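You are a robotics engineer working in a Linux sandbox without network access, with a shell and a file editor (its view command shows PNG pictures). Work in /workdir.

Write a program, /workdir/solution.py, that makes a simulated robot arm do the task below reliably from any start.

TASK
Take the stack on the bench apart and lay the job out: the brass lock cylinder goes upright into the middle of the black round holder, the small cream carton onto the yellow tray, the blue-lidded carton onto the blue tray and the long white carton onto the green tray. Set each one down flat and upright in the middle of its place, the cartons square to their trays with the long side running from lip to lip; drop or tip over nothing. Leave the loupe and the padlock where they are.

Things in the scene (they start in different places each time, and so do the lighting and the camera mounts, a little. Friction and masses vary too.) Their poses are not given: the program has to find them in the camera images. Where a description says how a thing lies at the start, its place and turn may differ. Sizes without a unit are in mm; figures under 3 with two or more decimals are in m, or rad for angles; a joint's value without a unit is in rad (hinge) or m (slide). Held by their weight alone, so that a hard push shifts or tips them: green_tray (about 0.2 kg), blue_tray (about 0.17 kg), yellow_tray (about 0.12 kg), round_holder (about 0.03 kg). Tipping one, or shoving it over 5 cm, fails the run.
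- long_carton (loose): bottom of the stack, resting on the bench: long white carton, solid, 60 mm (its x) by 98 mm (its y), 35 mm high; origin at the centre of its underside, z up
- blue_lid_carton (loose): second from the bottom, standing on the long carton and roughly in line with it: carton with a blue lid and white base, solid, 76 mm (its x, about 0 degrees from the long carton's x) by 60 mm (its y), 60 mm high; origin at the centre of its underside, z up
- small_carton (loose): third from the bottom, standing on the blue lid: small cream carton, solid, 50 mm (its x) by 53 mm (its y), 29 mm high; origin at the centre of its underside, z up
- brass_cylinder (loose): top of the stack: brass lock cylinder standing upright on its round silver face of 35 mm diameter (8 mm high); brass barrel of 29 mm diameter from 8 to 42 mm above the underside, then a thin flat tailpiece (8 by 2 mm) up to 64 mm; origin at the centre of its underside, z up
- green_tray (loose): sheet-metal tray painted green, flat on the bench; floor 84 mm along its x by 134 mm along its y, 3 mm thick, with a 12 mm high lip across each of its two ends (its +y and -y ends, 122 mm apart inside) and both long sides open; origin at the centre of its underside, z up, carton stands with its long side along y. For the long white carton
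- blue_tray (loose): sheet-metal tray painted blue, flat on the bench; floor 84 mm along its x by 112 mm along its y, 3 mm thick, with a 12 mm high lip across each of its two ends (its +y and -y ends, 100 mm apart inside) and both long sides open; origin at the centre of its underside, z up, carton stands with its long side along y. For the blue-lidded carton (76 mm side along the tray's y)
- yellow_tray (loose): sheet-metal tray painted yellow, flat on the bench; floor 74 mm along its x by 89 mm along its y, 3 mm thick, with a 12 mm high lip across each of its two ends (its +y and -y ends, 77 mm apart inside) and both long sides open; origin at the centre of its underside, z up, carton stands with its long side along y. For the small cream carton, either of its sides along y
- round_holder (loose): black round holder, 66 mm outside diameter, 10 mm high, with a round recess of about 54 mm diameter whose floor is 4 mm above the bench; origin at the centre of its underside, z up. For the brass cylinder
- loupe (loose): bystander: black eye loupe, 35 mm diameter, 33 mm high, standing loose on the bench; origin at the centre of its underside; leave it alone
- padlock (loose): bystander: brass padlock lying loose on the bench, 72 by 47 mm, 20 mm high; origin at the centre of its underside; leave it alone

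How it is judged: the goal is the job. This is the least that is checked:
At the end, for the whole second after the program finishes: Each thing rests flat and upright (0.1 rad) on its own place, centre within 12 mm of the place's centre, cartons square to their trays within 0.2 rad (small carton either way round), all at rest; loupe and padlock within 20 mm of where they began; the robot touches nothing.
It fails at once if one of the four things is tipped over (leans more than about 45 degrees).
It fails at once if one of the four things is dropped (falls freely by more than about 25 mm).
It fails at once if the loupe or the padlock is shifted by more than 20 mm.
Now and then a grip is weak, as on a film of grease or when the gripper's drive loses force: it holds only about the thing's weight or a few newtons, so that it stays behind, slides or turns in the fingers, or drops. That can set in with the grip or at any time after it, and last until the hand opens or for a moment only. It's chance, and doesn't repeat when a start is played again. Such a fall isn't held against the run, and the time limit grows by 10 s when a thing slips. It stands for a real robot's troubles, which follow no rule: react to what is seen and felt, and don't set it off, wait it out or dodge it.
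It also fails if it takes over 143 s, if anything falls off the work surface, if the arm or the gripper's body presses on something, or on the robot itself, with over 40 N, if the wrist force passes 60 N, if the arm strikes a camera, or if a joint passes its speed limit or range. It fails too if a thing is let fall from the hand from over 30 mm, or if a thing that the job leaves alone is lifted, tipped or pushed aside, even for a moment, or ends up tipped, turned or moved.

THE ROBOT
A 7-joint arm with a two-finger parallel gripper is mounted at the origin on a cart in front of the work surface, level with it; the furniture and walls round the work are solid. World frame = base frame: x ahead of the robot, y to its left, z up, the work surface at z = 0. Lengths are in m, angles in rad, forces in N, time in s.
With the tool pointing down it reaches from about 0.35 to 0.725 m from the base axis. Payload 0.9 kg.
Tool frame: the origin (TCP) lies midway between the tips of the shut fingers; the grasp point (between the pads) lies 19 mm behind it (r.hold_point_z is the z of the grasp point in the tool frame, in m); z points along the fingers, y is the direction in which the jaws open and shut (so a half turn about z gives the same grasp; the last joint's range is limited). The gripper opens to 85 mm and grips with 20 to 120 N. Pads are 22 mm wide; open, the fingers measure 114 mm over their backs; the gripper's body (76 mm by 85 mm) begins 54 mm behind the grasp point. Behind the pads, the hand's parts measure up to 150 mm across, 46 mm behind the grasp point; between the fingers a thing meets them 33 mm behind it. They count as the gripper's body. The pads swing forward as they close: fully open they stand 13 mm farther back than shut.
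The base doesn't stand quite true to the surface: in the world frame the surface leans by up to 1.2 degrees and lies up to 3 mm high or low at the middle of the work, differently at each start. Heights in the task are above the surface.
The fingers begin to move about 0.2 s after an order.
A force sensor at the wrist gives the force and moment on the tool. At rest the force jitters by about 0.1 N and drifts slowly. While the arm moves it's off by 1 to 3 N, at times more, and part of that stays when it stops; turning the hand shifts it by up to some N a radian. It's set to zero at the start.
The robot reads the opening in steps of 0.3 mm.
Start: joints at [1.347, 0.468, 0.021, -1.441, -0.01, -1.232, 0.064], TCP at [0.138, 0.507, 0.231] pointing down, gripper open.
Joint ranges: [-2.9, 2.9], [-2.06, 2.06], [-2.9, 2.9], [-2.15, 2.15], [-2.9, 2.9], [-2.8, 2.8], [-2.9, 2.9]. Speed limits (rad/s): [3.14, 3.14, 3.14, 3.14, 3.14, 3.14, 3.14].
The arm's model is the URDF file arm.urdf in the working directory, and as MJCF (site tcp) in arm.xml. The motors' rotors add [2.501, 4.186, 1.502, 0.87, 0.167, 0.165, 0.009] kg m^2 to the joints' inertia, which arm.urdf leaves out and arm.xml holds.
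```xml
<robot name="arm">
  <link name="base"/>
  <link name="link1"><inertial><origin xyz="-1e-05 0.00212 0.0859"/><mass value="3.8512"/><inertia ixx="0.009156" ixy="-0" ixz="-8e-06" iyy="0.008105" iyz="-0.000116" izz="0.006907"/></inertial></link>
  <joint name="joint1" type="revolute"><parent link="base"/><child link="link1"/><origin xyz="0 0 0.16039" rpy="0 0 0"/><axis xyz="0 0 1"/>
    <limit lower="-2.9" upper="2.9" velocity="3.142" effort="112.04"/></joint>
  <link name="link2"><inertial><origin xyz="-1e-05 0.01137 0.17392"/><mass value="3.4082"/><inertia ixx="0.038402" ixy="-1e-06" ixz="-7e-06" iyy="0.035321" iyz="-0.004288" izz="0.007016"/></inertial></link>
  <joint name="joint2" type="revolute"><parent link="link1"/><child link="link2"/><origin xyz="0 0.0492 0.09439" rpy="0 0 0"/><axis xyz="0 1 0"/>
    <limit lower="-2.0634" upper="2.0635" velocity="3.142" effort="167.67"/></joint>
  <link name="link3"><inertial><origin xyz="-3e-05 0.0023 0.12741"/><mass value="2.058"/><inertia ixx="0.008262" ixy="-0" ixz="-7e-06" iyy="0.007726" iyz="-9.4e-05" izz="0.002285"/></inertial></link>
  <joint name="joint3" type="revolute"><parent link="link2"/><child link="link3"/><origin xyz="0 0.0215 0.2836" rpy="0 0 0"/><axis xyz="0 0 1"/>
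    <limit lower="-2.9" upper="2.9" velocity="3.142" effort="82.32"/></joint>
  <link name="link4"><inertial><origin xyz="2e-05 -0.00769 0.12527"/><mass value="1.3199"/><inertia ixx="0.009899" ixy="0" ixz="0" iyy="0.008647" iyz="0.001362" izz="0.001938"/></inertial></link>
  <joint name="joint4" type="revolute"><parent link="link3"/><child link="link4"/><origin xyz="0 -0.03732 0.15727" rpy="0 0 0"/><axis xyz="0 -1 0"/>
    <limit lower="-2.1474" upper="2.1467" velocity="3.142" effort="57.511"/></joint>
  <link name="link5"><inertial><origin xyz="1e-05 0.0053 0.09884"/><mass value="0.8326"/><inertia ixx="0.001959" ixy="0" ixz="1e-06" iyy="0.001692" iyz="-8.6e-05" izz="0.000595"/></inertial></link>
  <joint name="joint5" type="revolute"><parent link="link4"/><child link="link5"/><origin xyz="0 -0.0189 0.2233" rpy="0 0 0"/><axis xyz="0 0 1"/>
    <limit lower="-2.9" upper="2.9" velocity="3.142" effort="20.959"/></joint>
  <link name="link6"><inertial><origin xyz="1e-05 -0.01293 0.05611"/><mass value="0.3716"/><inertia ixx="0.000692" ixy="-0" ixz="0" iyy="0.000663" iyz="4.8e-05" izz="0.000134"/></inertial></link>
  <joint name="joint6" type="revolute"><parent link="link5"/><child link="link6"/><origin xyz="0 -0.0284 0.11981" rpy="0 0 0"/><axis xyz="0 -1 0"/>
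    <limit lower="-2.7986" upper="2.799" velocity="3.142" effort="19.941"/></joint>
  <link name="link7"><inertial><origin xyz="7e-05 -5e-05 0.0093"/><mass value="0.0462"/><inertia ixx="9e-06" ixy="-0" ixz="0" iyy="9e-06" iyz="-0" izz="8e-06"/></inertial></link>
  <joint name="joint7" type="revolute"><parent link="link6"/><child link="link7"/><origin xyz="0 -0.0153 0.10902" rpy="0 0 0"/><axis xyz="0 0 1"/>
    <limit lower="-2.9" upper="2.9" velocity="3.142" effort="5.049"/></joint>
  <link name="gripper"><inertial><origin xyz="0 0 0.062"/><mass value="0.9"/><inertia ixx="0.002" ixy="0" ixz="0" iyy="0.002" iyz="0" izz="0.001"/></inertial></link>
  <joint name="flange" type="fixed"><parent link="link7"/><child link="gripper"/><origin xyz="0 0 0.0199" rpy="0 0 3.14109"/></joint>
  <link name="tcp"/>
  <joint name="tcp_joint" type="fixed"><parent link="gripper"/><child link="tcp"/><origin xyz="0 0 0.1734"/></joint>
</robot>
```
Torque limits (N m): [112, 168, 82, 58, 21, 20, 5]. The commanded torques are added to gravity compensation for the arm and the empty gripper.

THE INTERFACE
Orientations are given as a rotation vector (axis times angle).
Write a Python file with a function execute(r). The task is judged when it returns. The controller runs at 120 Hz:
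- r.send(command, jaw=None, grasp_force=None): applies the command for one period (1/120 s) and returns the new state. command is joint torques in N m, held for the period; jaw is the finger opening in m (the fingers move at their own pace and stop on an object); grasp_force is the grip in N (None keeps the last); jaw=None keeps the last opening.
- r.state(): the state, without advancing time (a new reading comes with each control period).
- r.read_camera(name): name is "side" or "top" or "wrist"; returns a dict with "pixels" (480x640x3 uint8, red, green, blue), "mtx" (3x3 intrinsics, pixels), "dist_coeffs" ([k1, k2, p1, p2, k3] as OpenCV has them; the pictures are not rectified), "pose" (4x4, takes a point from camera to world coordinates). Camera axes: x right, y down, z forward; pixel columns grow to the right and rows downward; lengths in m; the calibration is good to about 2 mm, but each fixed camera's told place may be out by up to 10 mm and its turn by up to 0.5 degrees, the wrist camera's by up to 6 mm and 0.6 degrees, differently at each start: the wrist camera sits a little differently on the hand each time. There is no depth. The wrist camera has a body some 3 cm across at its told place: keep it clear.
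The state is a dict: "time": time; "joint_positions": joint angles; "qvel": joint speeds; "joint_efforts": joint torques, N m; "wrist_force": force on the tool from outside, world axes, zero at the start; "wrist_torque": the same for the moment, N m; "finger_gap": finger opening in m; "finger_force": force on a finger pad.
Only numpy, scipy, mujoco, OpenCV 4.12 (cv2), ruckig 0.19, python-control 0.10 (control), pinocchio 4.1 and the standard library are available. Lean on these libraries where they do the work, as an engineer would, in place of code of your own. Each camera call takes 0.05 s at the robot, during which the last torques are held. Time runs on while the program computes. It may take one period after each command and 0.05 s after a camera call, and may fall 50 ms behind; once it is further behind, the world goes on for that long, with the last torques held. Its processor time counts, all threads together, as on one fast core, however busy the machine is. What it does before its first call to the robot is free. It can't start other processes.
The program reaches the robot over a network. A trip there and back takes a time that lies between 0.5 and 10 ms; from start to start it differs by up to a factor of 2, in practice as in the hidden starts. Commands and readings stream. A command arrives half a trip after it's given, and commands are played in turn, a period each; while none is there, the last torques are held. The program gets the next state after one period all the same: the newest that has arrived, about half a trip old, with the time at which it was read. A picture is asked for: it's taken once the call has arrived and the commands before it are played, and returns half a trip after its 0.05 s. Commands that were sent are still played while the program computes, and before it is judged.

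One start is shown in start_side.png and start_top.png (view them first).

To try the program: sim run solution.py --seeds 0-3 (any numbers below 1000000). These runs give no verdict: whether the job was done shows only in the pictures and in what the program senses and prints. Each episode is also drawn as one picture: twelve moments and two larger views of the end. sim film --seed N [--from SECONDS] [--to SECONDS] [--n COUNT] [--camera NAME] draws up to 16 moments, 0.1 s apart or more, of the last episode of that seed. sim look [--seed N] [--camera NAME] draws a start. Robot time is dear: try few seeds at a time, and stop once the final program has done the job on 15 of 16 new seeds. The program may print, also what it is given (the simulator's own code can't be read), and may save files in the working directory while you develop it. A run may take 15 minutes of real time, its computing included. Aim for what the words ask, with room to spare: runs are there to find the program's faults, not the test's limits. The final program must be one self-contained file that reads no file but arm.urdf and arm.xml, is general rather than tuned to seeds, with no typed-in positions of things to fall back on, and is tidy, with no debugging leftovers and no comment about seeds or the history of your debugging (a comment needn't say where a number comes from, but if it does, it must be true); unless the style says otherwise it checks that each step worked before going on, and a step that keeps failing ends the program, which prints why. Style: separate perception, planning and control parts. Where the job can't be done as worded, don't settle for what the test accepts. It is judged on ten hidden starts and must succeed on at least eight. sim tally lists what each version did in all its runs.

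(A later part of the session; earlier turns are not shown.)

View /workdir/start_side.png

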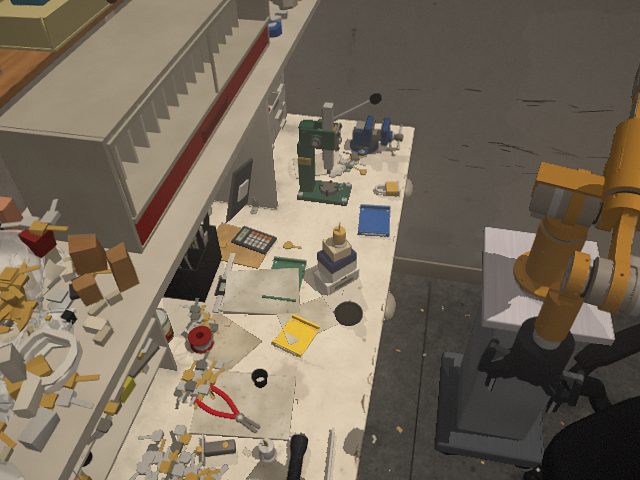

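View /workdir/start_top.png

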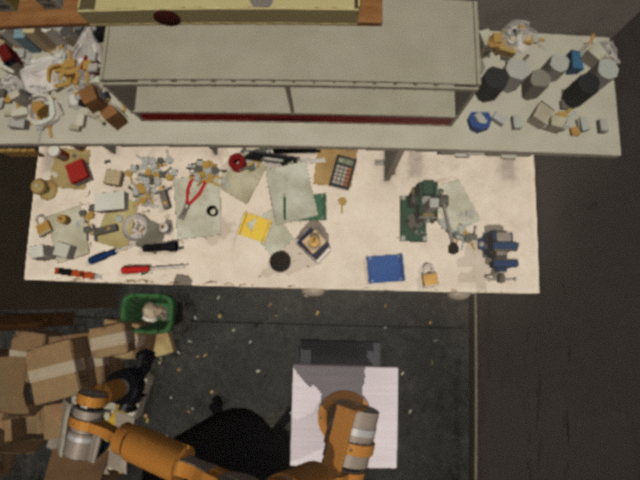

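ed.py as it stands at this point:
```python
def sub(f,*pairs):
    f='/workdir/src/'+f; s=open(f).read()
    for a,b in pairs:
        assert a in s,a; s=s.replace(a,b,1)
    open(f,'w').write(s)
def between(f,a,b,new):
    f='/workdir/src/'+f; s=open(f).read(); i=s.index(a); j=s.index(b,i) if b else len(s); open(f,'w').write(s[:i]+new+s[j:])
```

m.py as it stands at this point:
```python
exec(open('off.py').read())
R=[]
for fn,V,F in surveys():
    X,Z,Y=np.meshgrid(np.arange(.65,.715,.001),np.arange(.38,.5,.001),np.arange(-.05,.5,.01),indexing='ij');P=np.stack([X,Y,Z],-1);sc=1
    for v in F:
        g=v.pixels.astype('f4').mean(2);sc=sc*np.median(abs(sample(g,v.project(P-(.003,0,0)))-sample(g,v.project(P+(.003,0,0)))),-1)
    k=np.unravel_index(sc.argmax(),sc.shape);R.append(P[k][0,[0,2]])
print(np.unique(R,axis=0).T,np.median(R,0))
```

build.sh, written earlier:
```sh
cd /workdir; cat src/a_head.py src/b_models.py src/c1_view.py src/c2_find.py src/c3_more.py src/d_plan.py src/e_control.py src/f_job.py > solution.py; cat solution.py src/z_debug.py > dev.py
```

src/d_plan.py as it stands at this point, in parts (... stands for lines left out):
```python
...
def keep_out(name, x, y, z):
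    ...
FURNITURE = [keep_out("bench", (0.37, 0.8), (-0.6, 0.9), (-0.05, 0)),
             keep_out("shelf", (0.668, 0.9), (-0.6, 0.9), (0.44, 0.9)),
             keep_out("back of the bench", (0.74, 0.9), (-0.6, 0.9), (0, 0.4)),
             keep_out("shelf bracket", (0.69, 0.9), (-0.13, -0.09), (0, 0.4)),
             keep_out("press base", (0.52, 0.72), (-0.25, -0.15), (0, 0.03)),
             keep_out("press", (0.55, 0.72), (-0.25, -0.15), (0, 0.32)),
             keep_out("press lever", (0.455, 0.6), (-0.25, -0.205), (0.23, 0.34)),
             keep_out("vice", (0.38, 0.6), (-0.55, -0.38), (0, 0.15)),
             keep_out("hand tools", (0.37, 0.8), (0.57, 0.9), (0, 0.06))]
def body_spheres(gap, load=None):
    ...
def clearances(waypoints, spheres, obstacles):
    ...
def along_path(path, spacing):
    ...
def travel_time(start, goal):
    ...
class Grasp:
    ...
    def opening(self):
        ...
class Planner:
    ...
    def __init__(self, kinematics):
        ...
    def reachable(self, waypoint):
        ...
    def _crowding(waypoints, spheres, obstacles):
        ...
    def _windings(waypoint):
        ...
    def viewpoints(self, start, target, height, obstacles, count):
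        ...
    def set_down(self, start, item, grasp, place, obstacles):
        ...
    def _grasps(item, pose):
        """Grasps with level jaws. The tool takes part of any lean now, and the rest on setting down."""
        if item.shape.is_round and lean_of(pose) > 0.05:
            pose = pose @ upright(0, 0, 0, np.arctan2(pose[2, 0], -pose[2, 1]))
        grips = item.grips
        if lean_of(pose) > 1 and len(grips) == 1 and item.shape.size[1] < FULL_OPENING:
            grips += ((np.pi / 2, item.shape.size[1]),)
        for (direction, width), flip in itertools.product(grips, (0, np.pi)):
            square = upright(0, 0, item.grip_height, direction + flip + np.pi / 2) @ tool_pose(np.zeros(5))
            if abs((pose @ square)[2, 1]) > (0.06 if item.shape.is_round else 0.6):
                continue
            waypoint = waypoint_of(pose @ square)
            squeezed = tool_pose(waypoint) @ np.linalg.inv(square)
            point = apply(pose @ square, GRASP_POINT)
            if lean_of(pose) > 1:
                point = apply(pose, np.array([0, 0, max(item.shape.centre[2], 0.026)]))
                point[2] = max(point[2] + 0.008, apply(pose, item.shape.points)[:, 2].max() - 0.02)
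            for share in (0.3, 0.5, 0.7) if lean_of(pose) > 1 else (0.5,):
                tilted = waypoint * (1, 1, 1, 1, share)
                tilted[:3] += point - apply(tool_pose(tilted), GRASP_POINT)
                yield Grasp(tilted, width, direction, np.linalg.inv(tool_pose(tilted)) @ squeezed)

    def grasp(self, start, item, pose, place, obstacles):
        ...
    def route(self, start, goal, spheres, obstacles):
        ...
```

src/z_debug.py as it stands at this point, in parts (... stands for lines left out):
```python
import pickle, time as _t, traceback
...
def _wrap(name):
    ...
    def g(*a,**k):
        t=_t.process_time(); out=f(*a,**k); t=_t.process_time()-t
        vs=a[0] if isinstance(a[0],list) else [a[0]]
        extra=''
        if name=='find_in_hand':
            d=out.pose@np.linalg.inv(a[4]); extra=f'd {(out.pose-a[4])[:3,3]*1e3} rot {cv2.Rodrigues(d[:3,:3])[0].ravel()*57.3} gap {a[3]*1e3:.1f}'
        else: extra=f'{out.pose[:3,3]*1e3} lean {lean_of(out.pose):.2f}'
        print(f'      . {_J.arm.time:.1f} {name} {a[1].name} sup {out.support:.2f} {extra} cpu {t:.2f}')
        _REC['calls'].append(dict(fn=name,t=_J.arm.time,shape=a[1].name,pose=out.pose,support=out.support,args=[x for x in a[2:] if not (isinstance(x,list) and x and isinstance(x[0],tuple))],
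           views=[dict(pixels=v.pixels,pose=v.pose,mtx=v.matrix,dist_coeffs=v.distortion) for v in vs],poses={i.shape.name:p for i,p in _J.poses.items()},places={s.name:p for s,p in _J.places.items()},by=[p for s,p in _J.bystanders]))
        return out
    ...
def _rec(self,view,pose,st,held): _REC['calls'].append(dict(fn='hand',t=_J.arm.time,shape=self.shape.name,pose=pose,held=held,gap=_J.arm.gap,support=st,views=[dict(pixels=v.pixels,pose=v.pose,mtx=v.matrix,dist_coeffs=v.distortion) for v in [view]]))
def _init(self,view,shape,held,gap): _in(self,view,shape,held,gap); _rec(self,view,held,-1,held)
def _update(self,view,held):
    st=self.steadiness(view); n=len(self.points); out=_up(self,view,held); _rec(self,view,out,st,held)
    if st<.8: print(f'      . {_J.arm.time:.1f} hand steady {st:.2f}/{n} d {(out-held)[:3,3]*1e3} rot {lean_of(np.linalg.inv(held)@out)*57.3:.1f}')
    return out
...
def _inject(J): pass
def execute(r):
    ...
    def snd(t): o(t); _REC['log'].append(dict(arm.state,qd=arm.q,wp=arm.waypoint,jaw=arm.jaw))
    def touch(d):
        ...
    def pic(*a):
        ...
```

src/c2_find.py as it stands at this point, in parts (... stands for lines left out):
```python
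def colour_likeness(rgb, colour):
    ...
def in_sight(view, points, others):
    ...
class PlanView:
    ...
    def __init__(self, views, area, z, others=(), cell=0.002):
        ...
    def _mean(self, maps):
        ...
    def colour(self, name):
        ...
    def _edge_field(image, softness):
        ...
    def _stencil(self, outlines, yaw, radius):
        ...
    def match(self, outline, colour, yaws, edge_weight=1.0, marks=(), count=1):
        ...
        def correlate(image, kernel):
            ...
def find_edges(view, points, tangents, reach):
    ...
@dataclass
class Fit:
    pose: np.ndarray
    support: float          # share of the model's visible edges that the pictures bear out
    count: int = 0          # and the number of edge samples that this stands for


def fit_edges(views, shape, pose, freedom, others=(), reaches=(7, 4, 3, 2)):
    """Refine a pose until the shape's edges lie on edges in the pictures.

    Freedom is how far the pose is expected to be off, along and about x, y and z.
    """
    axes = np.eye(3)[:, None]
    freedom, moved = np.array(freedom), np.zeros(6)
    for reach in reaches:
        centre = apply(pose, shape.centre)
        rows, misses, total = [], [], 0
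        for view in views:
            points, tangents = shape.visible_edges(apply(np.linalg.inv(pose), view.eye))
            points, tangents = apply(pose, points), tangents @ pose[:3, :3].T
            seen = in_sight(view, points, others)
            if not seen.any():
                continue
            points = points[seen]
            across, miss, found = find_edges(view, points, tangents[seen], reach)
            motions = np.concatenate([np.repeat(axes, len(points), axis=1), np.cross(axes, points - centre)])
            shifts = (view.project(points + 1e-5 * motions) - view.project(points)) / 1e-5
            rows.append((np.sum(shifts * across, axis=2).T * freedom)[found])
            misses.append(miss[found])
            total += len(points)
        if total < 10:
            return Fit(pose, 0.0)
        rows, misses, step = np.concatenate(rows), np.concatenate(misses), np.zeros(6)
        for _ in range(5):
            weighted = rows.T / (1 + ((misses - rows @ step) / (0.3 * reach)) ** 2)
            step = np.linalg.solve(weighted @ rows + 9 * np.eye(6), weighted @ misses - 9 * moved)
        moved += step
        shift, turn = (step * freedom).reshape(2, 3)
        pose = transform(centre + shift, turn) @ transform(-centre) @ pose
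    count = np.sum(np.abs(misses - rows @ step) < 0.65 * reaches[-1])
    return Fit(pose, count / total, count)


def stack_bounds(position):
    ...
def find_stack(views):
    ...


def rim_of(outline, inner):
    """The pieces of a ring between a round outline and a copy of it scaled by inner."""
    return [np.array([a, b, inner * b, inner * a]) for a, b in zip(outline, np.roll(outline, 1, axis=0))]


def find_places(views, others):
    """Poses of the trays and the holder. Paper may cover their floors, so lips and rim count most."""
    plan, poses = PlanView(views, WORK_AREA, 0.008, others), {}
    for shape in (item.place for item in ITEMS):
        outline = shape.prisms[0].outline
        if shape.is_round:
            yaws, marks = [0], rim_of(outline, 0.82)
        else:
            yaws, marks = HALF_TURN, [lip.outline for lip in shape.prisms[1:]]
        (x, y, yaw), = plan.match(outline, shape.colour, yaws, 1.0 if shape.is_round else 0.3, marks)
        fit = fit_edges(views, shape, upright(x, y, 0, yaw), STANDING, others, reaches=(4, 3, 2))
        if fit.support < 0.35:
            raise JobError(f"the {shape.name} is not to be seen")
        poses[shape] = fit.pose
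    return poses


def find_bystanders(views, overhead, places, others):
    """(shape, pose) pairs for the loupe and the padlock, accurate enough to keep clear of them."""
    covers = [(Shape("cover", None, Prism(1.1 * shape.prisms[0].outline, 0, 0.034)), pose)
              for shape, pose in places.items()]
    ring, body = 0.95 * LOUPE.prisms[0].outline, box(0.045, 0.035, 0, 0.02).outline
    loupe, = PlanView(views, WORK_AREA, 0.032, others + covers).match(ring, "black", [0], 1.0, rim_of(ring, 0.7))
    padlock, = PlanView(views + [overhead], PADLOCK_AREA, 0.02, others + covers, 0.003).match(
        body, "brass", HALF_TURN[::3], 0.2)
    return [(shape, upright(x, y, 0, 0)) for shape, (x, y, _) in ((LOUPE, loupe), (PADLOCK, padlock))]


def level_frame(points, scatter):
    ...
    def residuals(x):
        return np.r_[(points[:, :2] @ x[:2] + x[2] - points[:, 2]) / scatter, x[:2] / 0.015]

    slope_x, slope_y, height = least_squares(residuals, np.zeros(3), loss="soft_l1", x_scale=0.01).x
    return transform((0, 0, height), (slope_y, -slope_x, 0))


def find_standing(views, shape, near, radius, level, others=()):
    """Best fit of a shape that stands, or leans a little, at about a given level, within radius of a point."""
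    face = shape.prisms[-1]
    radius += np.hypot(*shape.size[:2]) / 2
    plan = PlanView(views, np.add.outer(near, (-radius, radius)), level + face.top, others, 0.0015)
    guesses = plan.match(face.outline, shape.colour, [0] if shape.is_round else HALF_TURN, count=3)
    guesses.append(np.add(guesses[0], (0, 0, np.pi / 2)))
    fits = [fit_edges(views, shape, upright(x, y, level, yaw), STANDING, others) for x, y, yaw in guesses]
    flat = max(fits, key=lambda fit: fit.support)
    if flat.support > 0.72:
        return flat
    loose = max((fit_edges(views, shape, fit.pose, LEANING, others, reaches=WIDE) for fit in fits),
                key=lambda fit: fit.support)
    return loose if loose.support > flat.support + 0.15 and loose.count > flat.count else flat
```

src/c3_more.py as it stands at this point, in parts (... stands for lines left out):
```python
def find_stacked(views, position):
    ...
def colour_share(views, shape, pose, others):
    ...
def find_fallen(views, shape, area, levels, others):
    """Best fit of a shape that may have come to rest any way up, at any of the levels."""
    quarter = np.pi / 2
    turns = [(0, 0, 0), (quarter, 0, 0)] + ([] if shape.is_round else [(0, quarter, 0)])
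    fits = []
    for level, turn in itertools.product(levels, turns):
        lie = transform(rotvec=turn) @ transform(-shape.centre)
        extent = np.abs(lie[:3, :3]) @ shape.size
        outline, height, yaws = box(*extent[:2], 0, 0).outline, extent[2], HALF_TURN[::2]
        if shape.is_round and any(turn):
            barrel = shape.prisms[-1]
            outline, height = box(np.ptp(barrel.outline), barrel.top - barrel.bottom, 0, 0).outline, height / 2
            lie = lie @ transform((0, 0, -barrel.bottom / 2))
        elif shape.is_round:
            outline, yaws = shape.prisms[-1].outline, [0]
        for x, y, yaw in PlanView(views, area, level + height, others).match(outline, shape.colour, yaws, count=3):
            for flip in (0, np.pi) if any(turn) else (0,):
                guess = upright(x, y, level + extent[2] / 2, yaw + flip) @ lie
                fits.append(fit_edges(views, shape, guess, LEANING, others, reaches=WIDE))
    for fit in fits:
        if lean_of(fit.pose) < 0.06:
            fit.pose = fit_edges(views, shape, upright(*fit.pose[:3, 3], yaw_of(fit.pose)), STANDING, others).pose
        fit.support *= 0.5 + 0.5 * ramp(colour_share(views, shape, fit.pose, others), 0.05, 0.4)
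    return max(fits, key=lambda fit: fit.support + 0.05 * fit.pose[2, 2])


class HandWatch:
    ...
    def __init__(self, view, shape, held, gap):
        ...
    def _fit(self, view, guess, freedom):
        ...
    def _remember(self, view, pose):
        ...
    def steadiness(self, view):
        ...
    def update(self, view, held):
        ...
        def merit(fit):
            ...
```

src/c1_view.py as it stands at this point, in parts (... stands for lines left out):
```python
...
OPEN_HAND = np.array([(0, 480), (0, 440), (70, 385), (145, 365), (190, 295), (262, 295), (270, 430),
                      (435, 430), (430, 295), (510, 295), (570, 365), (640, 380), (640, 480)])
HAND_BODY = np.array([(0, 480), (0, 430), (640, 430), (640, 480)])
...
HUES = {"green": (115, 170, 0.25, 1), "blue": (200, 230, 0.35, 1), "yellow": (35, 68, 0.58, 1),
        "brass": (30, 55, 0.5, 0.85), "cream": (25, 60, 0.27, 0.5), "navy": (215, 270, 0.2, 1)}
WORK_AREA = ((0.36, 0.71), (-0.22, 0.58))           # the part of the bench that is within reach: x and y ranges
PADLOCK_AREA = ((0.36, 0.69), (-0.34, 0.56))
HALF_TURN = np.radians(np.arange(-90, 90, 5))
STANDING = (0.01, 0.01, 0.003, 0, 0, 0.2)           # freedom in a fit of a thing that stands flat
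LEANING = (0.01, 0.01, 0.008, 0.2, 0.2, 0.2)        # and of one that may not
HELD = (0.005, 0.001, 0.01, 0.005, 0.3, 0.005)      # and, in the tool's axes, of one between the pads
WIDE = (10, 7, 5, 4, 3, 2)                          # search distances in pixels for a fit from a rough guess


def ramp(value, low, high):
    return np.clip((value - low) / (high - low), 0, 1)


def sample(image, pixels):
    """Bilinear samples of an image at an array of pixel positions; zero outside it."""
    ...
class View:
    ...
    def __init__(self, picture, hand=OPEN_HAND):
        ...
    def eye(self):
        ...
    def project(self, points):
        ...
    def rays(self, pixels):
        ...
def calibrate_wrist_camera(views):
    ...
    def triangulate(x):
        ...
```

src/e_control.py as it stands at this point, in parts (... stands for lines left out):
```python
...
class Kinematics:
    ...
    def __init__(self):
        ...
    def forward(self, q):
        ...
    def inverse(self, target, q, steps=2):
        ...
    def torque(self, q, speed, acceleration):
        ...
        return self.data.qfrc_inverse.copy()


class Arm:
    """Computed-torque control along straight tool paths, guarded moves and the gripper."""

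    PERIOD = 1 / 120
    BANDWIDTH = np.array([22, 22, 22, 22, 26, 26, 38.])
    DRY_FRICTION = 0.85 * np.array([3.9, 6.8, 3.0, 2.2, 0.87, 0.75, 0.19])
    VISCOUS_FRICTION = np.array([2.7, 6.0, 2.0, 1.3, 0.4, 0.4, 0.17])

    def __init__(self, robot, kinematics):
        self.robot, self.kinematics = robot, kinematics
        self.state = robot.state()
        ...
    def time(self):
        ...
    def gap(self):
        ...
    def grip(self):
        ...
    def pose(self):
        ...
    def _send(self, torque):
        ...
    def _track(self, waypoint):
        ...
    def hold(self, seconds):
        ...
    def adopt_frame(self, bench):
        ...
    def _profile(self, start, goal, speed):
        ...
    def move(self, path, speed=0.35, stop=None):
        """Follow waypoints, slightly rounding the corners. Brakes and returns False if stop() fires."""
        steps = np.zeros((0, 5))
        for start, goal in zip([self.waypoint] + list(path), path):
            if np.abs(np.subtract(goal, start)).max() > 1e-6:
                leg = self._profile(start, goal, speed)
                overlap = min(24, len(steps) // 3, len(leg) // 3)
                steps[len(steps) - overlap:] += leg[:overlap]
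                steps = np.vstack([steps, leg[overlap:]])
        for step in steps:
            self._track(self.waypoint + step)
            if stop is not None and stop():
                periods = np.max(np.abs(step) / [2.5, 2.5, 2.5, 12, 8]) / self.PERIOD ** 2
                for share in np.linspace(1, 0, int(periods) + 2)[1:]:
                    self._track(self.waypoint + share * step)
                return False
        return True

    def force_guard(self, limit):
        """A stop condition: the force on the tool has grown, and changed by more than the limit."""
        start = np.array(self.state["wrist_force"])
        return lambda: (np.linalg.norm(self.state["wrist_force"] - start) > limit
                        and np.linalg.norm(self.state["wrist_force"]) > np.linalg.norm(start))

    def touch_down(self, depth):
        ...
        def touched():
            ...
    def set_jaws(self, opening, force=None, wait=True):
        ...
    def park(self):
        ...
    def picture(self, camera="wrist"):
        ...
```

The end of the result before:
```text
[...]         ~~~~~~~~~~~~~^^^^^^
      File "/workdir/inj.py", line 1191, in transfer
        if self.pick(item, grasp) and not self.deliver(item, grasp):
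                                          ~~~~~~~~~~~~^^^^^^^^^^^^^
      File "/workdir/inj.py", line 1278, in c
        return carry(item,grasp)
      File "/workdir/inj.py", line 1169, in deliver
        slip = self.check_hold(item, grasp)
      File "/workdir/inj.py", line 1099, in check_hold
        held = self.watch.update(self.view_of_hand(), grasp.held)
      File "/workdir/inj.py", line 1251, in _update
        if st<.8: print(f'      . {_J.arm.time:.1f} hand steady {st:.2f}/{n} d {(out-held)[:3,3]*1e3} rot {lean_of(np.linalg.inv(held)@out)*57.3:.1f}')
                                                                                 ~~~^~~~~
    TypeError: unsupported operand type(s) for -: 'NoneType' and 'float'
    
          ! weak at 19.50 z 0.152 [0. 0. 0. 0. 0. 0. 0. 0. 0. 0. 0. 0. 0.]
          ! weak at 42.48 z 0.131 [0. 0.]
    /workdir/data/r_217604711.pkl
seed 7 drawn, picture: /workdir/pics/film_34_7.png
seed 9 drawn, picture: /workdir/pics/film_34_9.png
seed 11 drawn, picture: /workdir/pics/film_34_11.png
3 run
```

```bash
cd /workdir; python - <<'E'
from ed import *
sub('d_plan.py',('(0.3, 0.5, 0.7)','(0.4, 0.5, 0.6)'))
sub('z_debug.py',('_rec(self,view,out,st,held)\n',"_rec(self,view,held if out is None else out,st,held)\n    if out is None: print(f'      . {_J.arm.time:.1f} hand steady {st:.2f}/{n} UNSEEN'); return None\n"))
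E
sh build.sh;  sim run inj.py --seeds 7,9,11 | grep -v ' 8.9 find'
```

```text
seed 7: stopped at 124.71 s: the program stopped with an error, or used up its computing time (124.71 s, 11.21 s of it while the program computed)
  peaks (forces smoothed over 0.04 s; joint_speed as a share of its limit): {'wrist_N': 10.84, 'joint_speed': 0.81}
  printed:
    Traceback (most recent call last):
      File "/workdir/inj.py", line 1274, in execute
        fn='/workdir/data/r_%d.pkl'%(_t.time_ns()//10**6%10**9); pickle.dump(_REC,open(fn,'wb')); print(fn)
                                                                 ~~~~~~~~~~~^^^^^^^^^^^^^^^^^^^^
    OSError: [Errno 27] File too large
          . 14.8 find_standing brass cylinder sup 0.88 [531.9 199.9 123.2] lean 0.00 cpu 0.06
          INJECT 18.975 [465.8   9.7  70.5 526.1  -0. ]
          . 19.2 hand steady 0.19/32 d [ 0.2  0.1 27.2] rot 2.5
      19.2 s  brass cylinder: has slipped out of the hand
          . 25.1 find_fallen brass cylinder sup 0.86 [452.2 -19.4   5.3] lean 0.00 cpu 0.82
      25.1 s  brass cylinder: stands 3.3 mm from the middle of the round holder
          . 29.1 find_standing small carton sup 0.86 [530.2 201.6  95.7] lean 0.00 cpu 0.15
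          INJECT 33.0417 [ 487.2  273.4  111.  1257.6   -0. ]
          . 33.3 hand steady 0.24/33 UNSEEN
      33.3 s  small carton: has slipped out of the hand
          . 37.9 find_fallen small carton sup 0.94 [475.2 322.2   7.3] lean 0.13 cpu 1.50
          . touch True at 2.8 mm
          . 49.2 find_standing small carton sup 0.91 [452.1 327.6   3.9] lean 0.00 cpu 0.15
      49.2 s  small carton: stands 1.9 mm from the middle of the yellow tray, 0.001 rad off square
          . 52.4 find_standing blue-lidded carton sup 0.81 [532.4 199.7  34.1] lean 0.00 cpu 0.20
          INJECT 56.2083 [555.2 237.5  63.1 987.9   0. ]
          . 56.4 hand steady 0.15/46 UNSEEN
      56.4 s  blue-lidded carton: has slipped out of the hand
          . 61.6 find_fallen blue-lidded carton sup 0.48 [604.4 301.8  26.4] lean 0.10 cpu 1.76
          . 67.6 find_fallen blue-lidded carton sup 0.57 [567.9 241.4  40.3] lean 1.46 cpu 2.01
      67.6 s  blue-lidded carton: lies on its side; trying to stand it up
          . 73.3 hand steady 0.71/28 d [0. 0. 0.] rot 0.0
          . 76.3 hand steady 0.43/28 d [ 1.4 -0.5 -0.1] rot 6.7
      76.3 s  blue-lidded carton: has slipped about 8 mm in the fingers
          . touch True at 0.9 mm
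          . 83.4 find_standing blue-lidded carton sup 0.84 [613.4 336.    2. ] lean 0.00 cpu 0.19
          . touch True at -0.7 mm
          . 92.7 find_standing blue-lidded carton sup 0.79 [616.7 338.5   2.6] lean 0.00 cpu 0.20
      92.7 s  blue-lidded carton: stands 0.4 mm from the middle of the blue tray, 0.002 rad off square
          . 95.9 find_standing long carton sup 0.86 [534.2 203.    1.3] lean 0.00 cpu 0.20
      99.3 s  long carton: the grip is not holding; putting it back
          . touch False at -2.6 mm
          . 104.5 find_standing long carton sup 0.90 [535.1 202.5   1. ] lean 0.00 cpu 0.20
          . 108.2 hand steady 0.68/31 d [0. 0. 0.] rot 0.0
          INJECT 109.2167 [  554.5    64.1    31.  -1708.8    -0. ]
          . 109.4 hand steady 0.06/31 d [ 4.2 -0.6 17.8] rot 9.2
     109.4 s  long carton: has slipped out of the hand
          . 114.8 find_fallen long carton sup 0.96 [554.9  50.2  12.4] lean 0.14 cpu 0.72
          . 118.6 hand steady 0.79/28 d [0. 0. 0.] rot 0.0
          . touch True at 2.2 mm
          . 124.3 find_standing long carton sup 0.95 [566.8  -9.7   4.2] lean 0.00 cpu 0.22
     124.3 s  long carton: stands 2.3 mm from the middle of the green tray, 0.003 rad off square
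     124.3 s  done: all four things are in their places
          ! weak at 17.31 z 0.140 [15.5 41.3 41.3 41.3 41.3 41.3 41.3 41.3 41.3 41.3 41.3 41.3 41.3 41.3]
          ! weak at 19.03 z 0.062 [0. 0. 0. 0. 0. 0. 0. 0. 0. 0. 0. 0. 0.]
          ! weak at 33.10 z 0.111 [0. 0. 0. 0. 0. 0. 0. 0. 0. 0. 0. 0. 0.]
          ! weak at 42.23 z 0.010 [47.6 16.  13.6 13.5 13.5 44.1 44.1 44.1 44.1 44.1 44.1 44.1 44.1]
          ! weak at 42.31 z 0.010 [16.2 13.6 13.5 13.5 44.1 44.1 44.1 44.1 44.1 44.1 44.1 44.1 44.1]
          ! weak at 56.27 z 0.063 [ 0.   0.4 41.1 41.1  0.1  0.   0.3  0.2  0.1  0.   0.   0.   0. ]
          ! weak at 99.14 z 0.017 [20.7 18.5 18.3 18.3 18.3 18.3 18.3 18.3 18.3 18.3 18.3 18.3 18.3 18.3]
          ! weak at 109.28 z 0.031 [ 0.   0.  40.8 40.8 19.5  0.   0.   0.   0.   0.   0.   0.   0. ]
seed 9: stopped at 35.94 s: joint 7 passed its speed limit (35.94 s, 3.75 s of it while the program computed)
  peaks (forces smoothed over 0.04 s; joint_speed as a share of its limit): {'wrist_N': 8.92, 'joint_speed': 1.11}
  printed:
          . 15.1 find_standing brass cylinder sup 0.90 [459.8 149.  124.4] lean 0.00 cpu 0.06
          . 18.2 hand steady 0.72/32 d [0. 0. 0.] rot 0.0
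          INJECT 19.025 [502.2 273.2 150.6  -6.    0. ]
          . 19.3 hand steady 0.16/32 UNSEEN
      19.3 s  brass cylinder: has slipped out of the hand
          . 23.8 find_fallen brass cylinder sup 0.80 [516.9 292.9  19.6] lean 1.62 cpu 0.79
      23.8 s  brass cylinder: lies on its side; trying to stand it up
          . touch True at 1.7 mm
          ! weak at 19.08 z 0.147 [0. 0. 0. 0. 0. 0. 0. 0. 0. 0. 0. 0. 0.]
    /workdir/data/r_217670085.pkl
seed 11: ran (91.13 s, 8.64 s of it while the program computed)
  peaks (forces smoothed over 0.04 s; joint_speed as a share of its limit): {'wrist_N': 17.19, 'joint_speed': 0.66}
  printed:
          . 15.7 find_standing brass cylinder sup 0.97 [493.  -74.1 124.2] lean 0.00 cpu 0.06
          . 18.8 hand steady 0.26/31 d [-0.7  0.2  2.9] rot 1.6
          INJECT 19.4083 [ 478.4  -18.   154.2 1048.4   -7.2]
          . 19.7 hand steady 0.22/32 d [-18.6  -0.3  11.8] rot 27.6
      19.7 s  brass cylinder: has slipped out of the hand
          . 24.5 find_fallen brass cylinder sup 0.93 [450.9  37.7   0.8] lean 0.00 cpu 0.86
          . touch True at 3.5 mm
          . 34.5 find_standing brass cylinder sup 0.84 [435.9 144.7   5.7] lean 0.00 cpu 0.05
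      34.5 s  brass cylinder: stands 0.6 mm from the middle of the round holder
          . 37.7 find_standing small carton sup 0.88 [495.3 -69.9  96.6] lean 0.00 cpu 0.15
          INJECT 43.075 [ 492.6  129.   131.  -875.8    0. ]
          . 43.3 hand steady 0.15/33 UNSEEN
      43.3 s  small carton: has slipped out of the hand
          . 47.9 find_fallen small carton sup 0.82 [480.6 211.9   0.9] lean 0.00 cpu 1.49
          . 57.4 find_standing small carton sup 0.88 [488.7 267.3  10.6] lean 0.23 cpu 0.21
          . 66.2 find_standing small carton sup 0.90 [491.  258.8  12.3] lean 0.05 cpu 0.21
          . 74.5 find_standing small carton sup 0.68 [489.3 273.4   3.6] lean 0.00 cpu 0.22
          . touch True at 5.1 mm
          . 83.2 find_standing small carton sup 0.59 [495.1 238.8   3.7] lean 0.00 cpu 0.22
          . 87.4 find_fallen small carton sup 0.74 [494.8 241.    6.3] lean 0.07 cpu 1.94
      87.4 s  stopped: the small carton is not in its place after 5 attempts
          ! weak at 18.66 z 0.154 [ 9.3 43.3 43.3 43.3 43.3 43.3 43.3 43.4  0.   0. ]
          ! weak at 19.47 z 0.154 [0. 0. 0. 0. 0. 0. 0. 0. 0. 0. 0. 0. 0.]
          ! weak at 29.66 z 0.046 [ 9.7 43.3 43.3 43.3 43.3 43.3 43.3 43.3 43.3 43.3 43.3 43.3 44.5 44.4]
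          ! weak at 43.13 z 0.131 [0. 0. 0. 0. 0. 0. 0. 0. 0. 0. 0. 0. 0.]
    /workdir/data/r_217742648.pkl
seed 7 drawn, picture: /workdir/pics/film_37_7.png
seed 9 drawn, picture: /workdir/pics/film_37_9.png
seed 11 drawn, picture: /workdir/pics/film_37_11.png
3 run
```

```bash
cd /workdir; find data -name 'r_*' -size +60M -ls; for f in data/r_*; do python -c "import pickle;pickle.load(open('$f','rb'))" 2>/dev/null || rm $f; done; cat > m.py <<'E'
exec(open('off.py').read())
d=pickle.load(open('data/r_217742648.pkl','rb'));ims=[]
for c in d['calls']:
    if c['places']:
        p=c['places']['yellow tray'];print(round(c['t'],1),c['shape'],p[:2,3],yaw_of(p))
        if c['t']>45:
            for v in c['views'][:3]: ims.append(draw(View(v),[(PL['yellow tray'],p),(IT[c['shape']].shape,c['pose'])],p[:3,3],128,1.5))
cv2.imwrite('v.png',grid(ims,5))
E
python m.py
```

View /workdir/v.png

```text
  5275773  65536 -rw-r--r--   1 agent    agent    67108864 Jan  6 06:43 data/r_217795366.pkl
15.7 brass cylinder [0.491 0.26 ] 0.17302864682679717
Traceback (most recent call last):
  File "/workdir/m.py", line 4, in <module>
    if c['places']:
       ~^^^^^^^^^^
KeyError: 'places'
```

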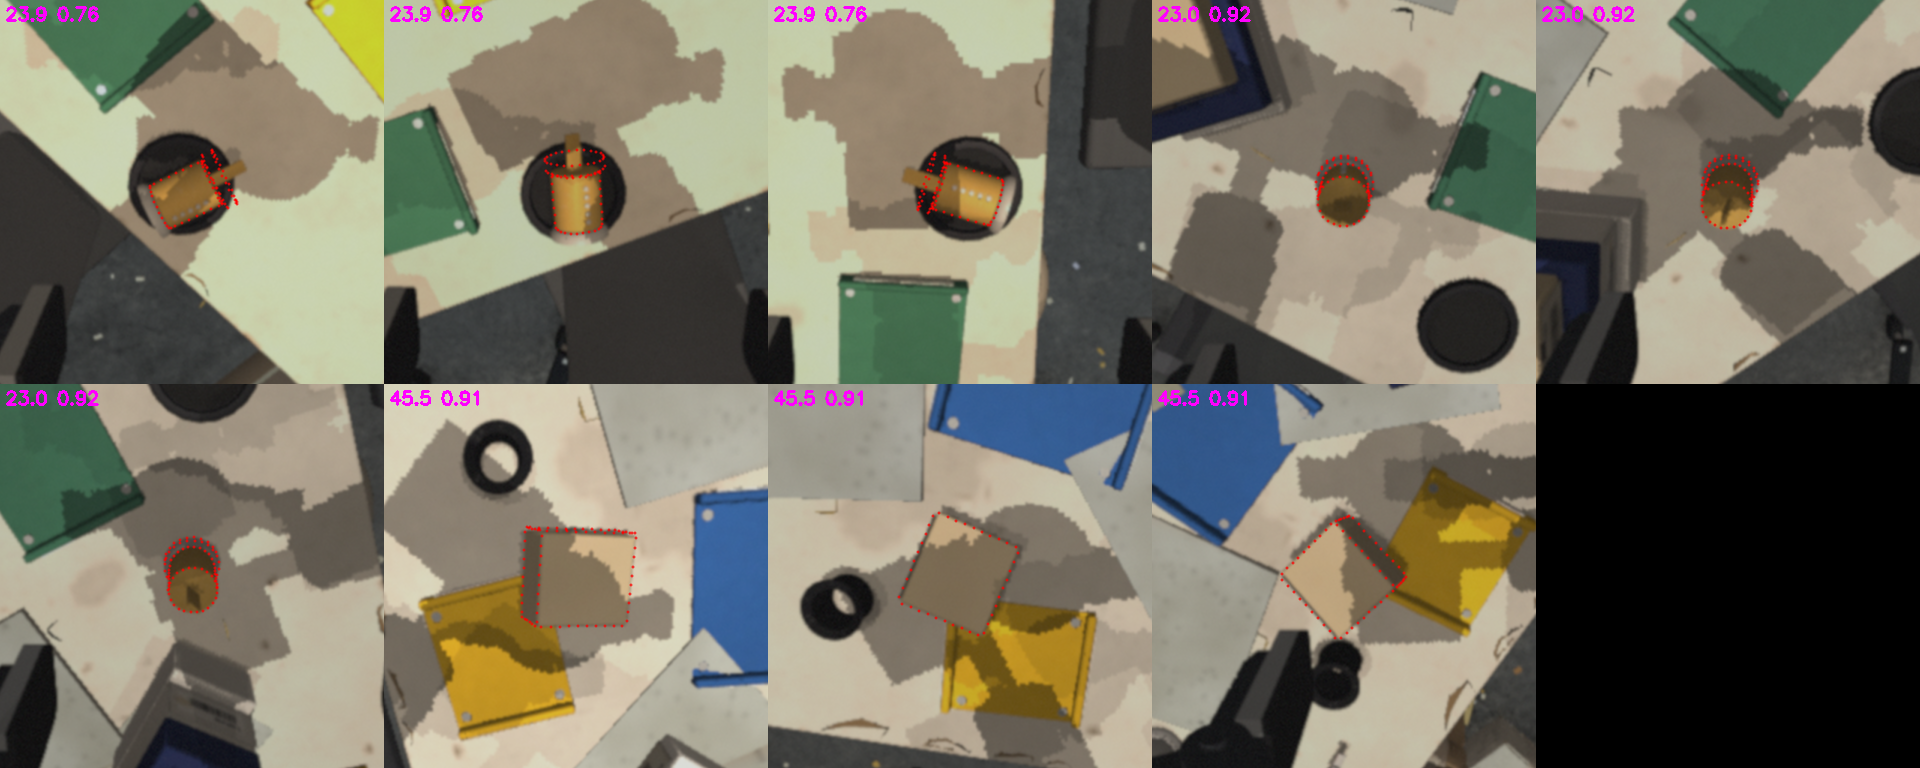

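```bash
cd /workdir; sed -i "s/if c\['places'\]:/if c.get('places'):/" m.py; python m.py
```

View /workdir/v.png

```text
15.7 brass cylinder [0.491 0.26 ] 0.17302864682679717
24.5 brass cylinder [0.491 0.26 ] 0.17302864682679717
34.5 brass cylinder [0.491 0.26 ] 0.17302864682679717
37.7 small carton [0.491 0.26 ] 0.17302864682679717
47.9 small carton [0.491 0.26 ] 0.17302864682679717
57.4 small carton [0.491 0.26 ] 0.17302864682679717
66.2 small carton [0.491 0.26 ] 0.17302864682679717
74.5 small carton [0.491 0.26 ] 0.17302864682679717
83.2 small carton [0.491 0.26 ] 0.17302864682679717
87.4 small carton [0.491 0.26 ] 0.17302864682679717
```

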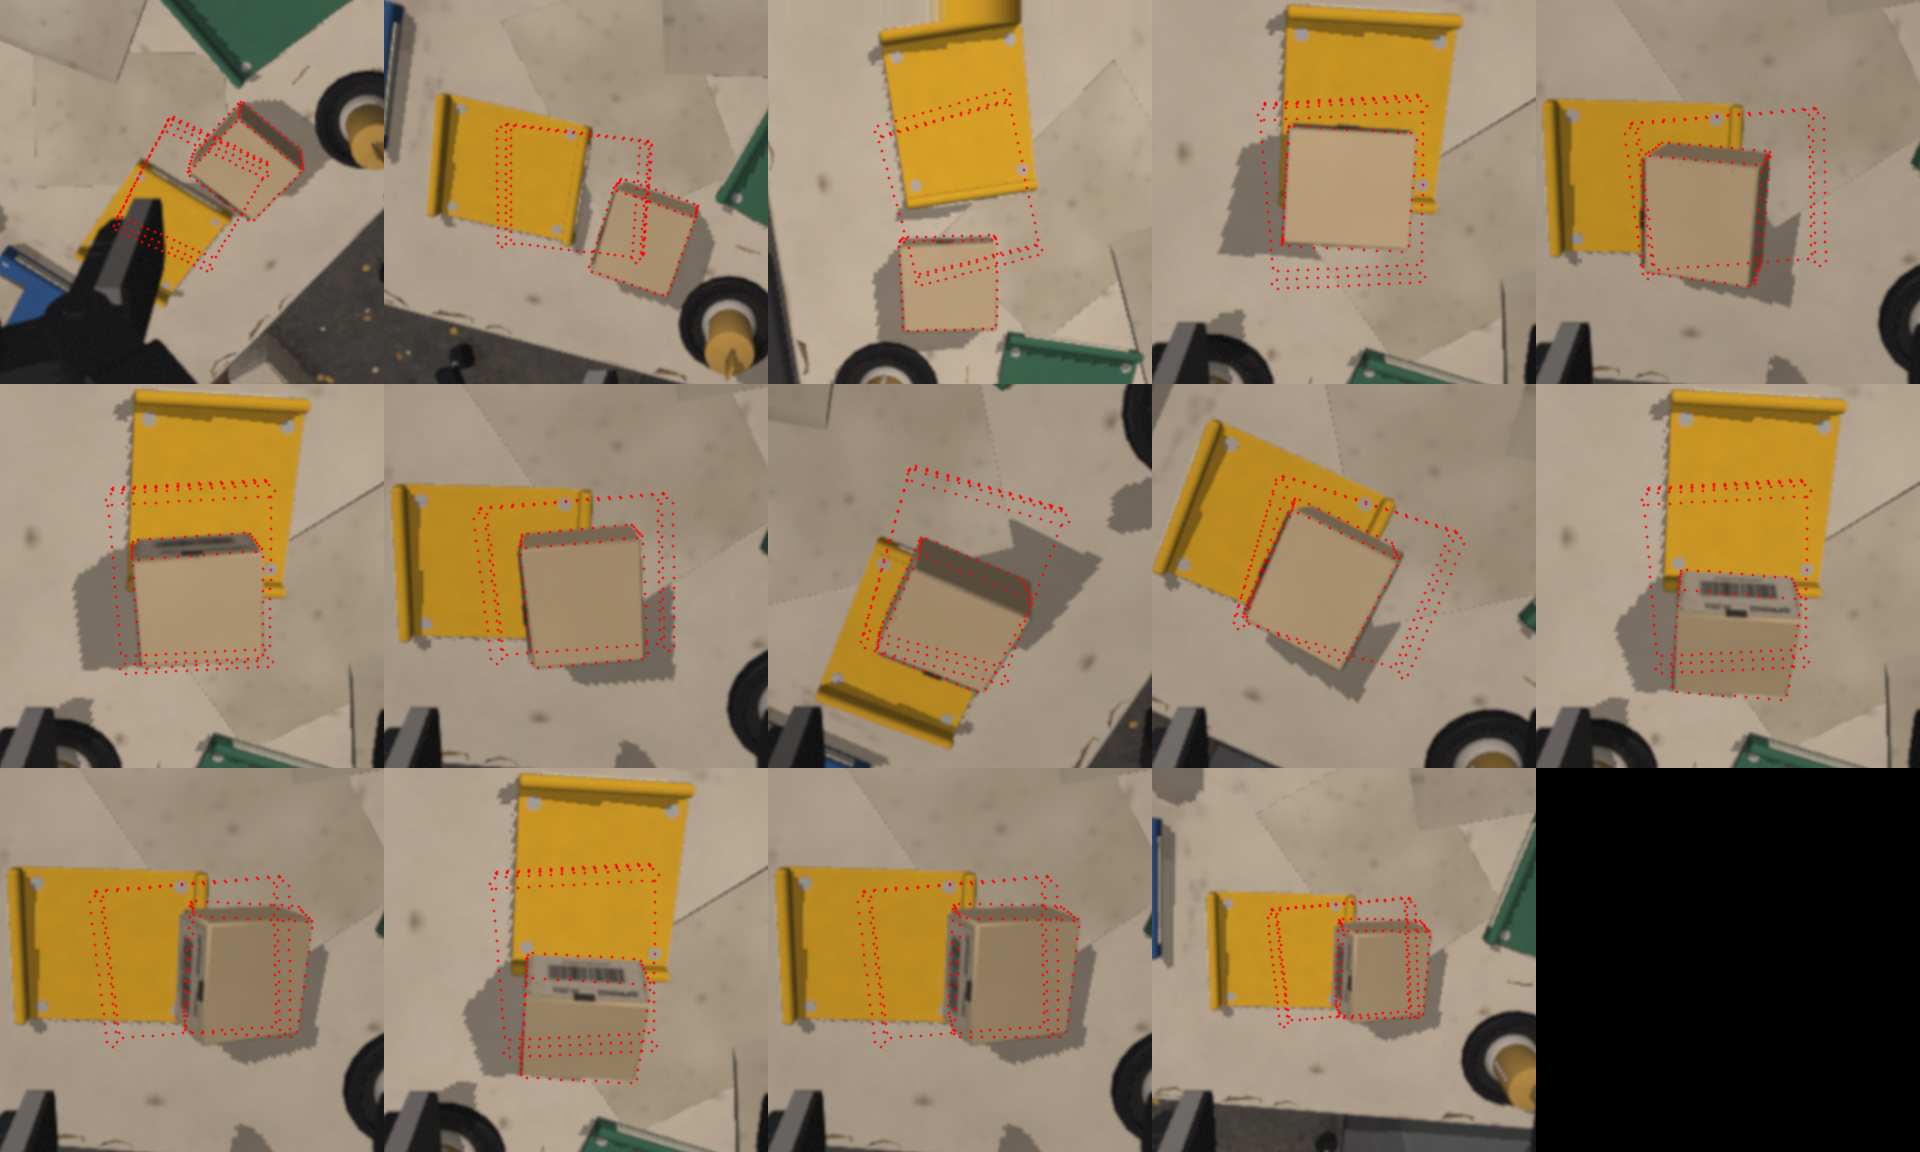

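```bash
cd /workdir; python - <<'E'
from ed import *
between('c2_find.py','def find_places','def find_bystanders','''def find_place(views, plan, shape, others):
    """Fit of a tray or the holder. Paper may cover its floor, so its lips or rim count most."""
    outline = shape.prisms[0].outline
    if shape.is_round:
        (x, y, yaw), = plan.match(outline, shape.colour, [0], 1.0, rim_of(outline, 0.82))
    else:
        (x, y, yaw), = plan.match(outline, shape.colour, HALF_TURN, 0.3, [lip.outline for lip in shape.prisms[1:]])
    return fit_edges(views, shape, upright(x, y, 0, yaw), STANDING, others, NARROW)


def find_places(views, others):
    """Poses of the trays and the holder."""
    plan, poses = PlanView(views, WORK_AREA, 0.008, others), {}
    for item in ITEMS:
        fit = find_place(views, plan, item.place, others)
        if fit.support < 0.35:
            raise JobError(f"the {item.place.name} is not to be seen")
        poses[item.place] = fit.pose
    return poses


def follow_place(views, shape, pose, others):
    """Pose of a place that may have been nudged; the old one unless the views show a better one."""
    fit = fit_edges(views, shape, pose, STANDING, others, NARROW)
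    if fit.support < 0.7:
        plan = PlanView(views, np.add.outer(pose[:2, 3], (-0.13, 0.13)), 0.008, others)
        rival = find_place(views, plan, shape, others)
        if rival.support > fit.support + 0.15:
            fit = rival
    return upright(*fit.pose[:2, 3], 0, yaw_of(fit.pose)) if fit.support > 0.55 and fit.count > 50 else pose


''')
between('c2_find.py','def find_standing',None,'''def allow_lean(views, shape, fit, others):
    """The fit, or one that leans differently if that is clearly better, as for a thing resting on a lip."""
    if fit.support > 0.8:
        return fit
    top = apply(fit.pose, 2 * shape.centre)
    tilts = [(x, y, 0) for x in (-0.3, 0, 0.3) for y in (-0.3, 0, 0.3)]
    rival = max((fit_edges(views, shape, transform(top, tilt) @ transform(-top) @ fit.pose, LEANING, others, WIDE)
                 for tilt in tilts), key=lambda fit: fit.support * fit.count)
    clearly_better = rival.support > fit.support + 0.12 and rival.count > fit.count
    return rival if clearly_better else fit


def flatten(views, shape, fit, others):
    """Take out a lean that is too slight to be real."""
    if lean_of(fit.pose) > 0.06:
        return fit
    return replace(fit, pose=fit_edges(views, shape, upright(*fit.pose[:3, 3], yaw_of(fit.pose)),
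                                       STANDING, others, NARROW).pose)


def find_standing(views, shape, near, radius, level, others=()):
    """Best fit of a shape that stands, or leans a little, at about a given level, within radius of a point."""
    face = shape.prisms[-1]
    radius += np.hypot(*shape.size[:2]) / 2
    plan = PlanView(views, np.add.outer(near, (-radius, radius)), level + face.top, others, 0.0015)
    guesses = plan.match(face.outline, shape.colour, [0] if shape.is_round else HALF_TURN, count=3)
    guesses.append(np.add(guesses[0], (0, 0, np.pi / 2)))
    best = max((fit_edges(views, shape, upright(x, y, level, yaw), STANDING, others, reaches)
                for x, y, yaw in guesses for reaches in (NARROW, WIDE[1:])), key=lambda fit: fit.support)
    return flatten(views, shape, allow_lean(views, shape, best, others), others)


''')
sub('c2_find.py',('others=(), reaches=(7, 4, 3, 2)','others, reaches'))
sub('c1_view.py',('from a rough guess\n','from a rough guess\nNARROW = (4, 3, 2)                                  # and from a good one\n'))
sub('c3_more.py',('''        if lean_of(fit.pose) < 0.06:
            fit.pose = fit_edges(views, shape, upright(*fit.pose[:3, 3], yaw_of(fit.pose)), STANDING, others).pose
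''',''),('''    return max(fits, key=lambda fit: fit.support + 0.05 * fit.pose[2, 2])
''','''    best = max(fits, key=lambda fit: fit.support + 0.05 * fit.pose[2, 2])
    return flatten(views, shape, allow_lean(views, shape, best, others), others)
'''),('reaches=WIDE','WIDE'))
between('e_control.py','        for step in steps:','    def force_guard','''        track = self.waypoint + np.cumsum(np.vstack([np.zeros(5), steps]), axis=0)
        progress, pace = 0.0, 1.0
        while progress < len(steps):
            # Go slower wherever the path would drive a joint too fast.
            pace = min(1.0, pace + 0.01, pace * self.JOINT_SPEED / max(np.abs(self.speed).max(), 1e-6))
            progress = min(progress + pace, len(steps))
            index = min(int(progress), len(steps) - 1)
            step = track[index] + (progress - index) * steps[index] - self.waypoint
            self._track(self.waypoint + step)
            if stop is not None and stop():
                self._brake(step)
                return False
        return True

    def _brake(self, step):
        periods = np.max(np.abs(step) / self.BRAKING) / self.PERIOD ** 2
        for share in np.linspace(1, 0, int(periods) + 2)[1:]:
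            self._track(self.waypoint + share * step)

''')
sub('e_control.py',('    BANDWIDTH =','    JOINT_SPEED = 2.3\n    BRAKING = np.array([2.5, 2.5, 2.5, 12, 8])\n    BANDWIDTH ='))
sub('z_debug.py',("        _REC['calls'].append(dict(fn=name","        if _J.places and len(_REC['calls'])<32: _REC['calls'].append(dict(fn=name"),("        print(f'      . {_J.arm.time:.1f} {name}","        if out.support<.75 or name=='find_fallen' or lean_of(out.pose)>.01: print(f'      . {_J.arm.time:.1f} {name}"))
E
sh build.sh; cat > m.py <<'E'
exec(open('off.py').read())
import collections
S=collections.defaultdict(list)
for c in calls():
    if not c['places']: continue
    it=IT[c['shape']];f=find_standing(c['V'],it.shape,*c['args'][:3],c['others']);S[c['shape']].append(f.support)
    p=c['places'][it.place.name];d=0
    if np.linalg.norm(p[:2,3]-f.pose[:2,3])<.1: d=np.linalg.norm(follow_place(c['V'],it.place,p,[o for o in c['others'] if o[0] is not it.place]+[(it.hull,f.pose)])[:2,3]-p[:2,3])*1e3
    if f.support<.76 or lean_of(f.pose)>.01 or d>2.5: print(c['f'],round(c['t']),c['shape'],'%.2f %.2f lean %.2f place moved %.1f'%(c['support'],f.support,lean_of(f.pose),d),f.pose[:3,3]*1e3)
for k,v in S.items():print(k,len(v),np.percentile(v,[0,10,50]))
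E
OMP_NUM_THREADS=1 python m.py; sim run dev.py --seeds 10-13
```

```text
215387220 57 brass cylinder 0.44 0.95 lean 0.28 place moved 0.2 [615.142 271.142  12.049]
216211341 51 blue-lidded carton 0.72 0.72 lean 0.00 place moved 0.0 [496.285 206.82   35.35 ]
216791733 42 blue-lidded carton 0.67 0.67 lean 0.00 place moved 0.0 [505.279  42.341  34.544]
216791733 57 long carton 0.69 0.70 lean 0.00 place moved 0.0 [507.778  40.594   0.579]
216793489 42 blue-lidded carton 0.74 0.74 lean 0.00 place moved 0.0 [551.503 243.332  33.625]
216812348 48 blue-lidded carton 0.74 0.74 lean 0.00 place moved 0.0 [ 459.181 -105.601   35.874]
217207223 47 small carton 0.64 0.64 lean 0.00 place moved 1.7 [579.559 280.483  26.643]
217207223 54 small carton 0.56 0.56 lean 0.00 place moved 7.0 [583.386 274.319  25.547]
217207223 68 small carton 0.83 0.83 lean 0.00 place moved 5.7 [576.852 272.61    4.452]
217207223 80 blue-lidded carton 0.74 0.73 lean 0.00 place moved 0.4 [581.698  -7.576   3.573]
217230495 85 blue-lidded carton 0.78 0.65 lean 0.00 place moved 0.1 [617.083 228.207   5.36 ]
217230495 100 long carton 0.98 0.98 lean 0.00 place moved 12.6 [476.169 120.394   5.851]
217485563 39 brass cylinder 0.47 0.53 lean 0.30 place moved 0.0 [439.817 220.168  16.146]
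217742648 57 small carton 0.88 0.73 lean 0.14 place moved 39.9 [487.161 267.627   1.526]
217742648 66 small carton 0.90 0.90 lean 0.00 place moved 39.9 [492.26  259.248  13.252]
217742648 75 small carton 0.68 0.85 lean 0.28 place moved 40.1 [489.925 267.882  10.412]
217742648 83 small carton 0.59 0.77 lean 0.29 place moved 39.8 [493.595 244.676   8.201]
brass cylinder 45 [0.526 0.849 0.913]
small carton 32 [0.564 0.772 0.879]
blue-lidded carton 21 [0.647 0.719 0.792]
long carton 19 [0.705 0.877 0.943]
seed 10: ran (68.94 s, 5.14 s of it while the program computed)
  peaks (forces smoothed over 0.04 s; joint_speed as a share of its limit): {'wrist_N': 11.88, 'joint_speed': 0.66}
  printed:
          . touch True at 0.5 mm
      26.1 s  brass cylinder: stands 0.2 mm from the middle of the round holder
          . touch True at 1.8 mm
      39.4 s  small carton: stands 0.8 mm from the middle of the yellow tray, 0.005 rad off square
          . 43.1 find_standing blue-lidded carton sup 0.74 [591.8 107.6  34.3] lean 0.00 cpu 0.45
          . touch True at -0.1 mm
      53.2 s  blue-lidded carton: stands 1.1 mm from the middle of the blue tray, 0.003 rad off square
          . touch True at -0.2 mm
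      67.0 s  long carton: stands 1.0 mm from the middle of the green tray, 0.002 rad off square
      67.0 s  done: all four things are in their places
    /workdir/data/r_218028370.pkl
seed 11: ran (72.93 s, 4.72 s of it while the program computed)
  peaks (forces smoothed over 0.04 s; joint_speed as a share of its limit): {'wrist_N': 13.78, 'joint_speed': 0.66}
  printed:
          . 20.5 hand steady 0.77/31 d [0. 0. 0.] rot 0.0
          . touch True at 1.6 mm
      25.5 s  brass cylinder: stands 0.3 mm from the middle of the round holder
          . touch True at 2.8 mm
      40.3 s  small carton: stands 0.9 mm from the middle of the yellow tray, 0.003 rad off square
          . touch True at -0.2 mm
      56.0 s  blue-lidded carton: stands 0.4 mm from the middle of the blue tray, 0.005 rad off square
          . touch True at 0.1 mm
      71.0 s  long carton: stands 1.6 mm from the middle of the green tray, 0.000 rad off square
      71.0 s  done: all four things are in their places
    /workdir/data/r_218033409.pkl
seed 12: ran (70.6 s, 5.28 s of it while the program computed)
  peaks (forces smoothed over 0.04 s; joint_speed as a share of its limit): {'wrist_N': 13.4, 'joint_speed': 0.66}
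  printed:
          . touch True at 0.9 mm
      25.0 s  brass cylinder: stands 0.4 mm from the middle of the round holder
          . touch True at 1.5 mm
      38.4 s  small carton: stands 0.3 mm from the middle of the yellow tray, 0.009 rad off square
          . touch True at -1.2 mm
      54.1 s  blue-lidded carton: stands 1.3 mm from the middle of the blue tray, 0.003 rad off square
          . touch True at -0.9 mm
      68.7 s  long carton: stands 1.0 mm from the middle of the green tray, 0.007 rad off square
      68.7 s  done: all four things are in their places
    /workdir/data/r_218036201.pkl
seed 13: ran (71.2 s, 4.86 s of it while the program computed)
  peaks (forces smoothed over 0.04 s; joint_speed as a share of its limit): {'wrist_N': 11.11, 'joint_speed': 0.66}
  printed:
          . 19.1 hand steady 0.78/32 d [0. 0. 0.] rot 0.0
          . touch True at 0.4 mm
      26.2 s  brass cylinder: stands 0.1 mm from the middle of the round holder
          . touch True at 1.2 mm
      39.8 s  small carton: stands 0.6 mm from the middle of the yellow tray, 0.003 rad off square
          . 43.4 find_standing blue-lidded carton sup 0.68 [549.7 409.   35.3] lean 0.00 cpu 0.44
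          . touch True at 1.1 mm
      53.4 s  blue-lidded carton: stands 0.7 mm from the middle of the blue tray, 0.003 rad off square
          . touch True at 0.5 mm
      69.3 s  long carton: stands 1.2 mm from the middle of the green tray, 0.002 rad off square
      69.3 s  done: all four things are in their places
    /workdir/data/r_218046452.pkl
seed 10 drawn, picture: /workdir/pics/film_41_10.png
seed 11 drawn, picture: /workdir/pics/film_41_11.png
seed 12 drawn, picture: /workdir/pics/film_41_12.png
seed 13 drawn, picture: /workdir/pics/film_41_13.png
4 run
```

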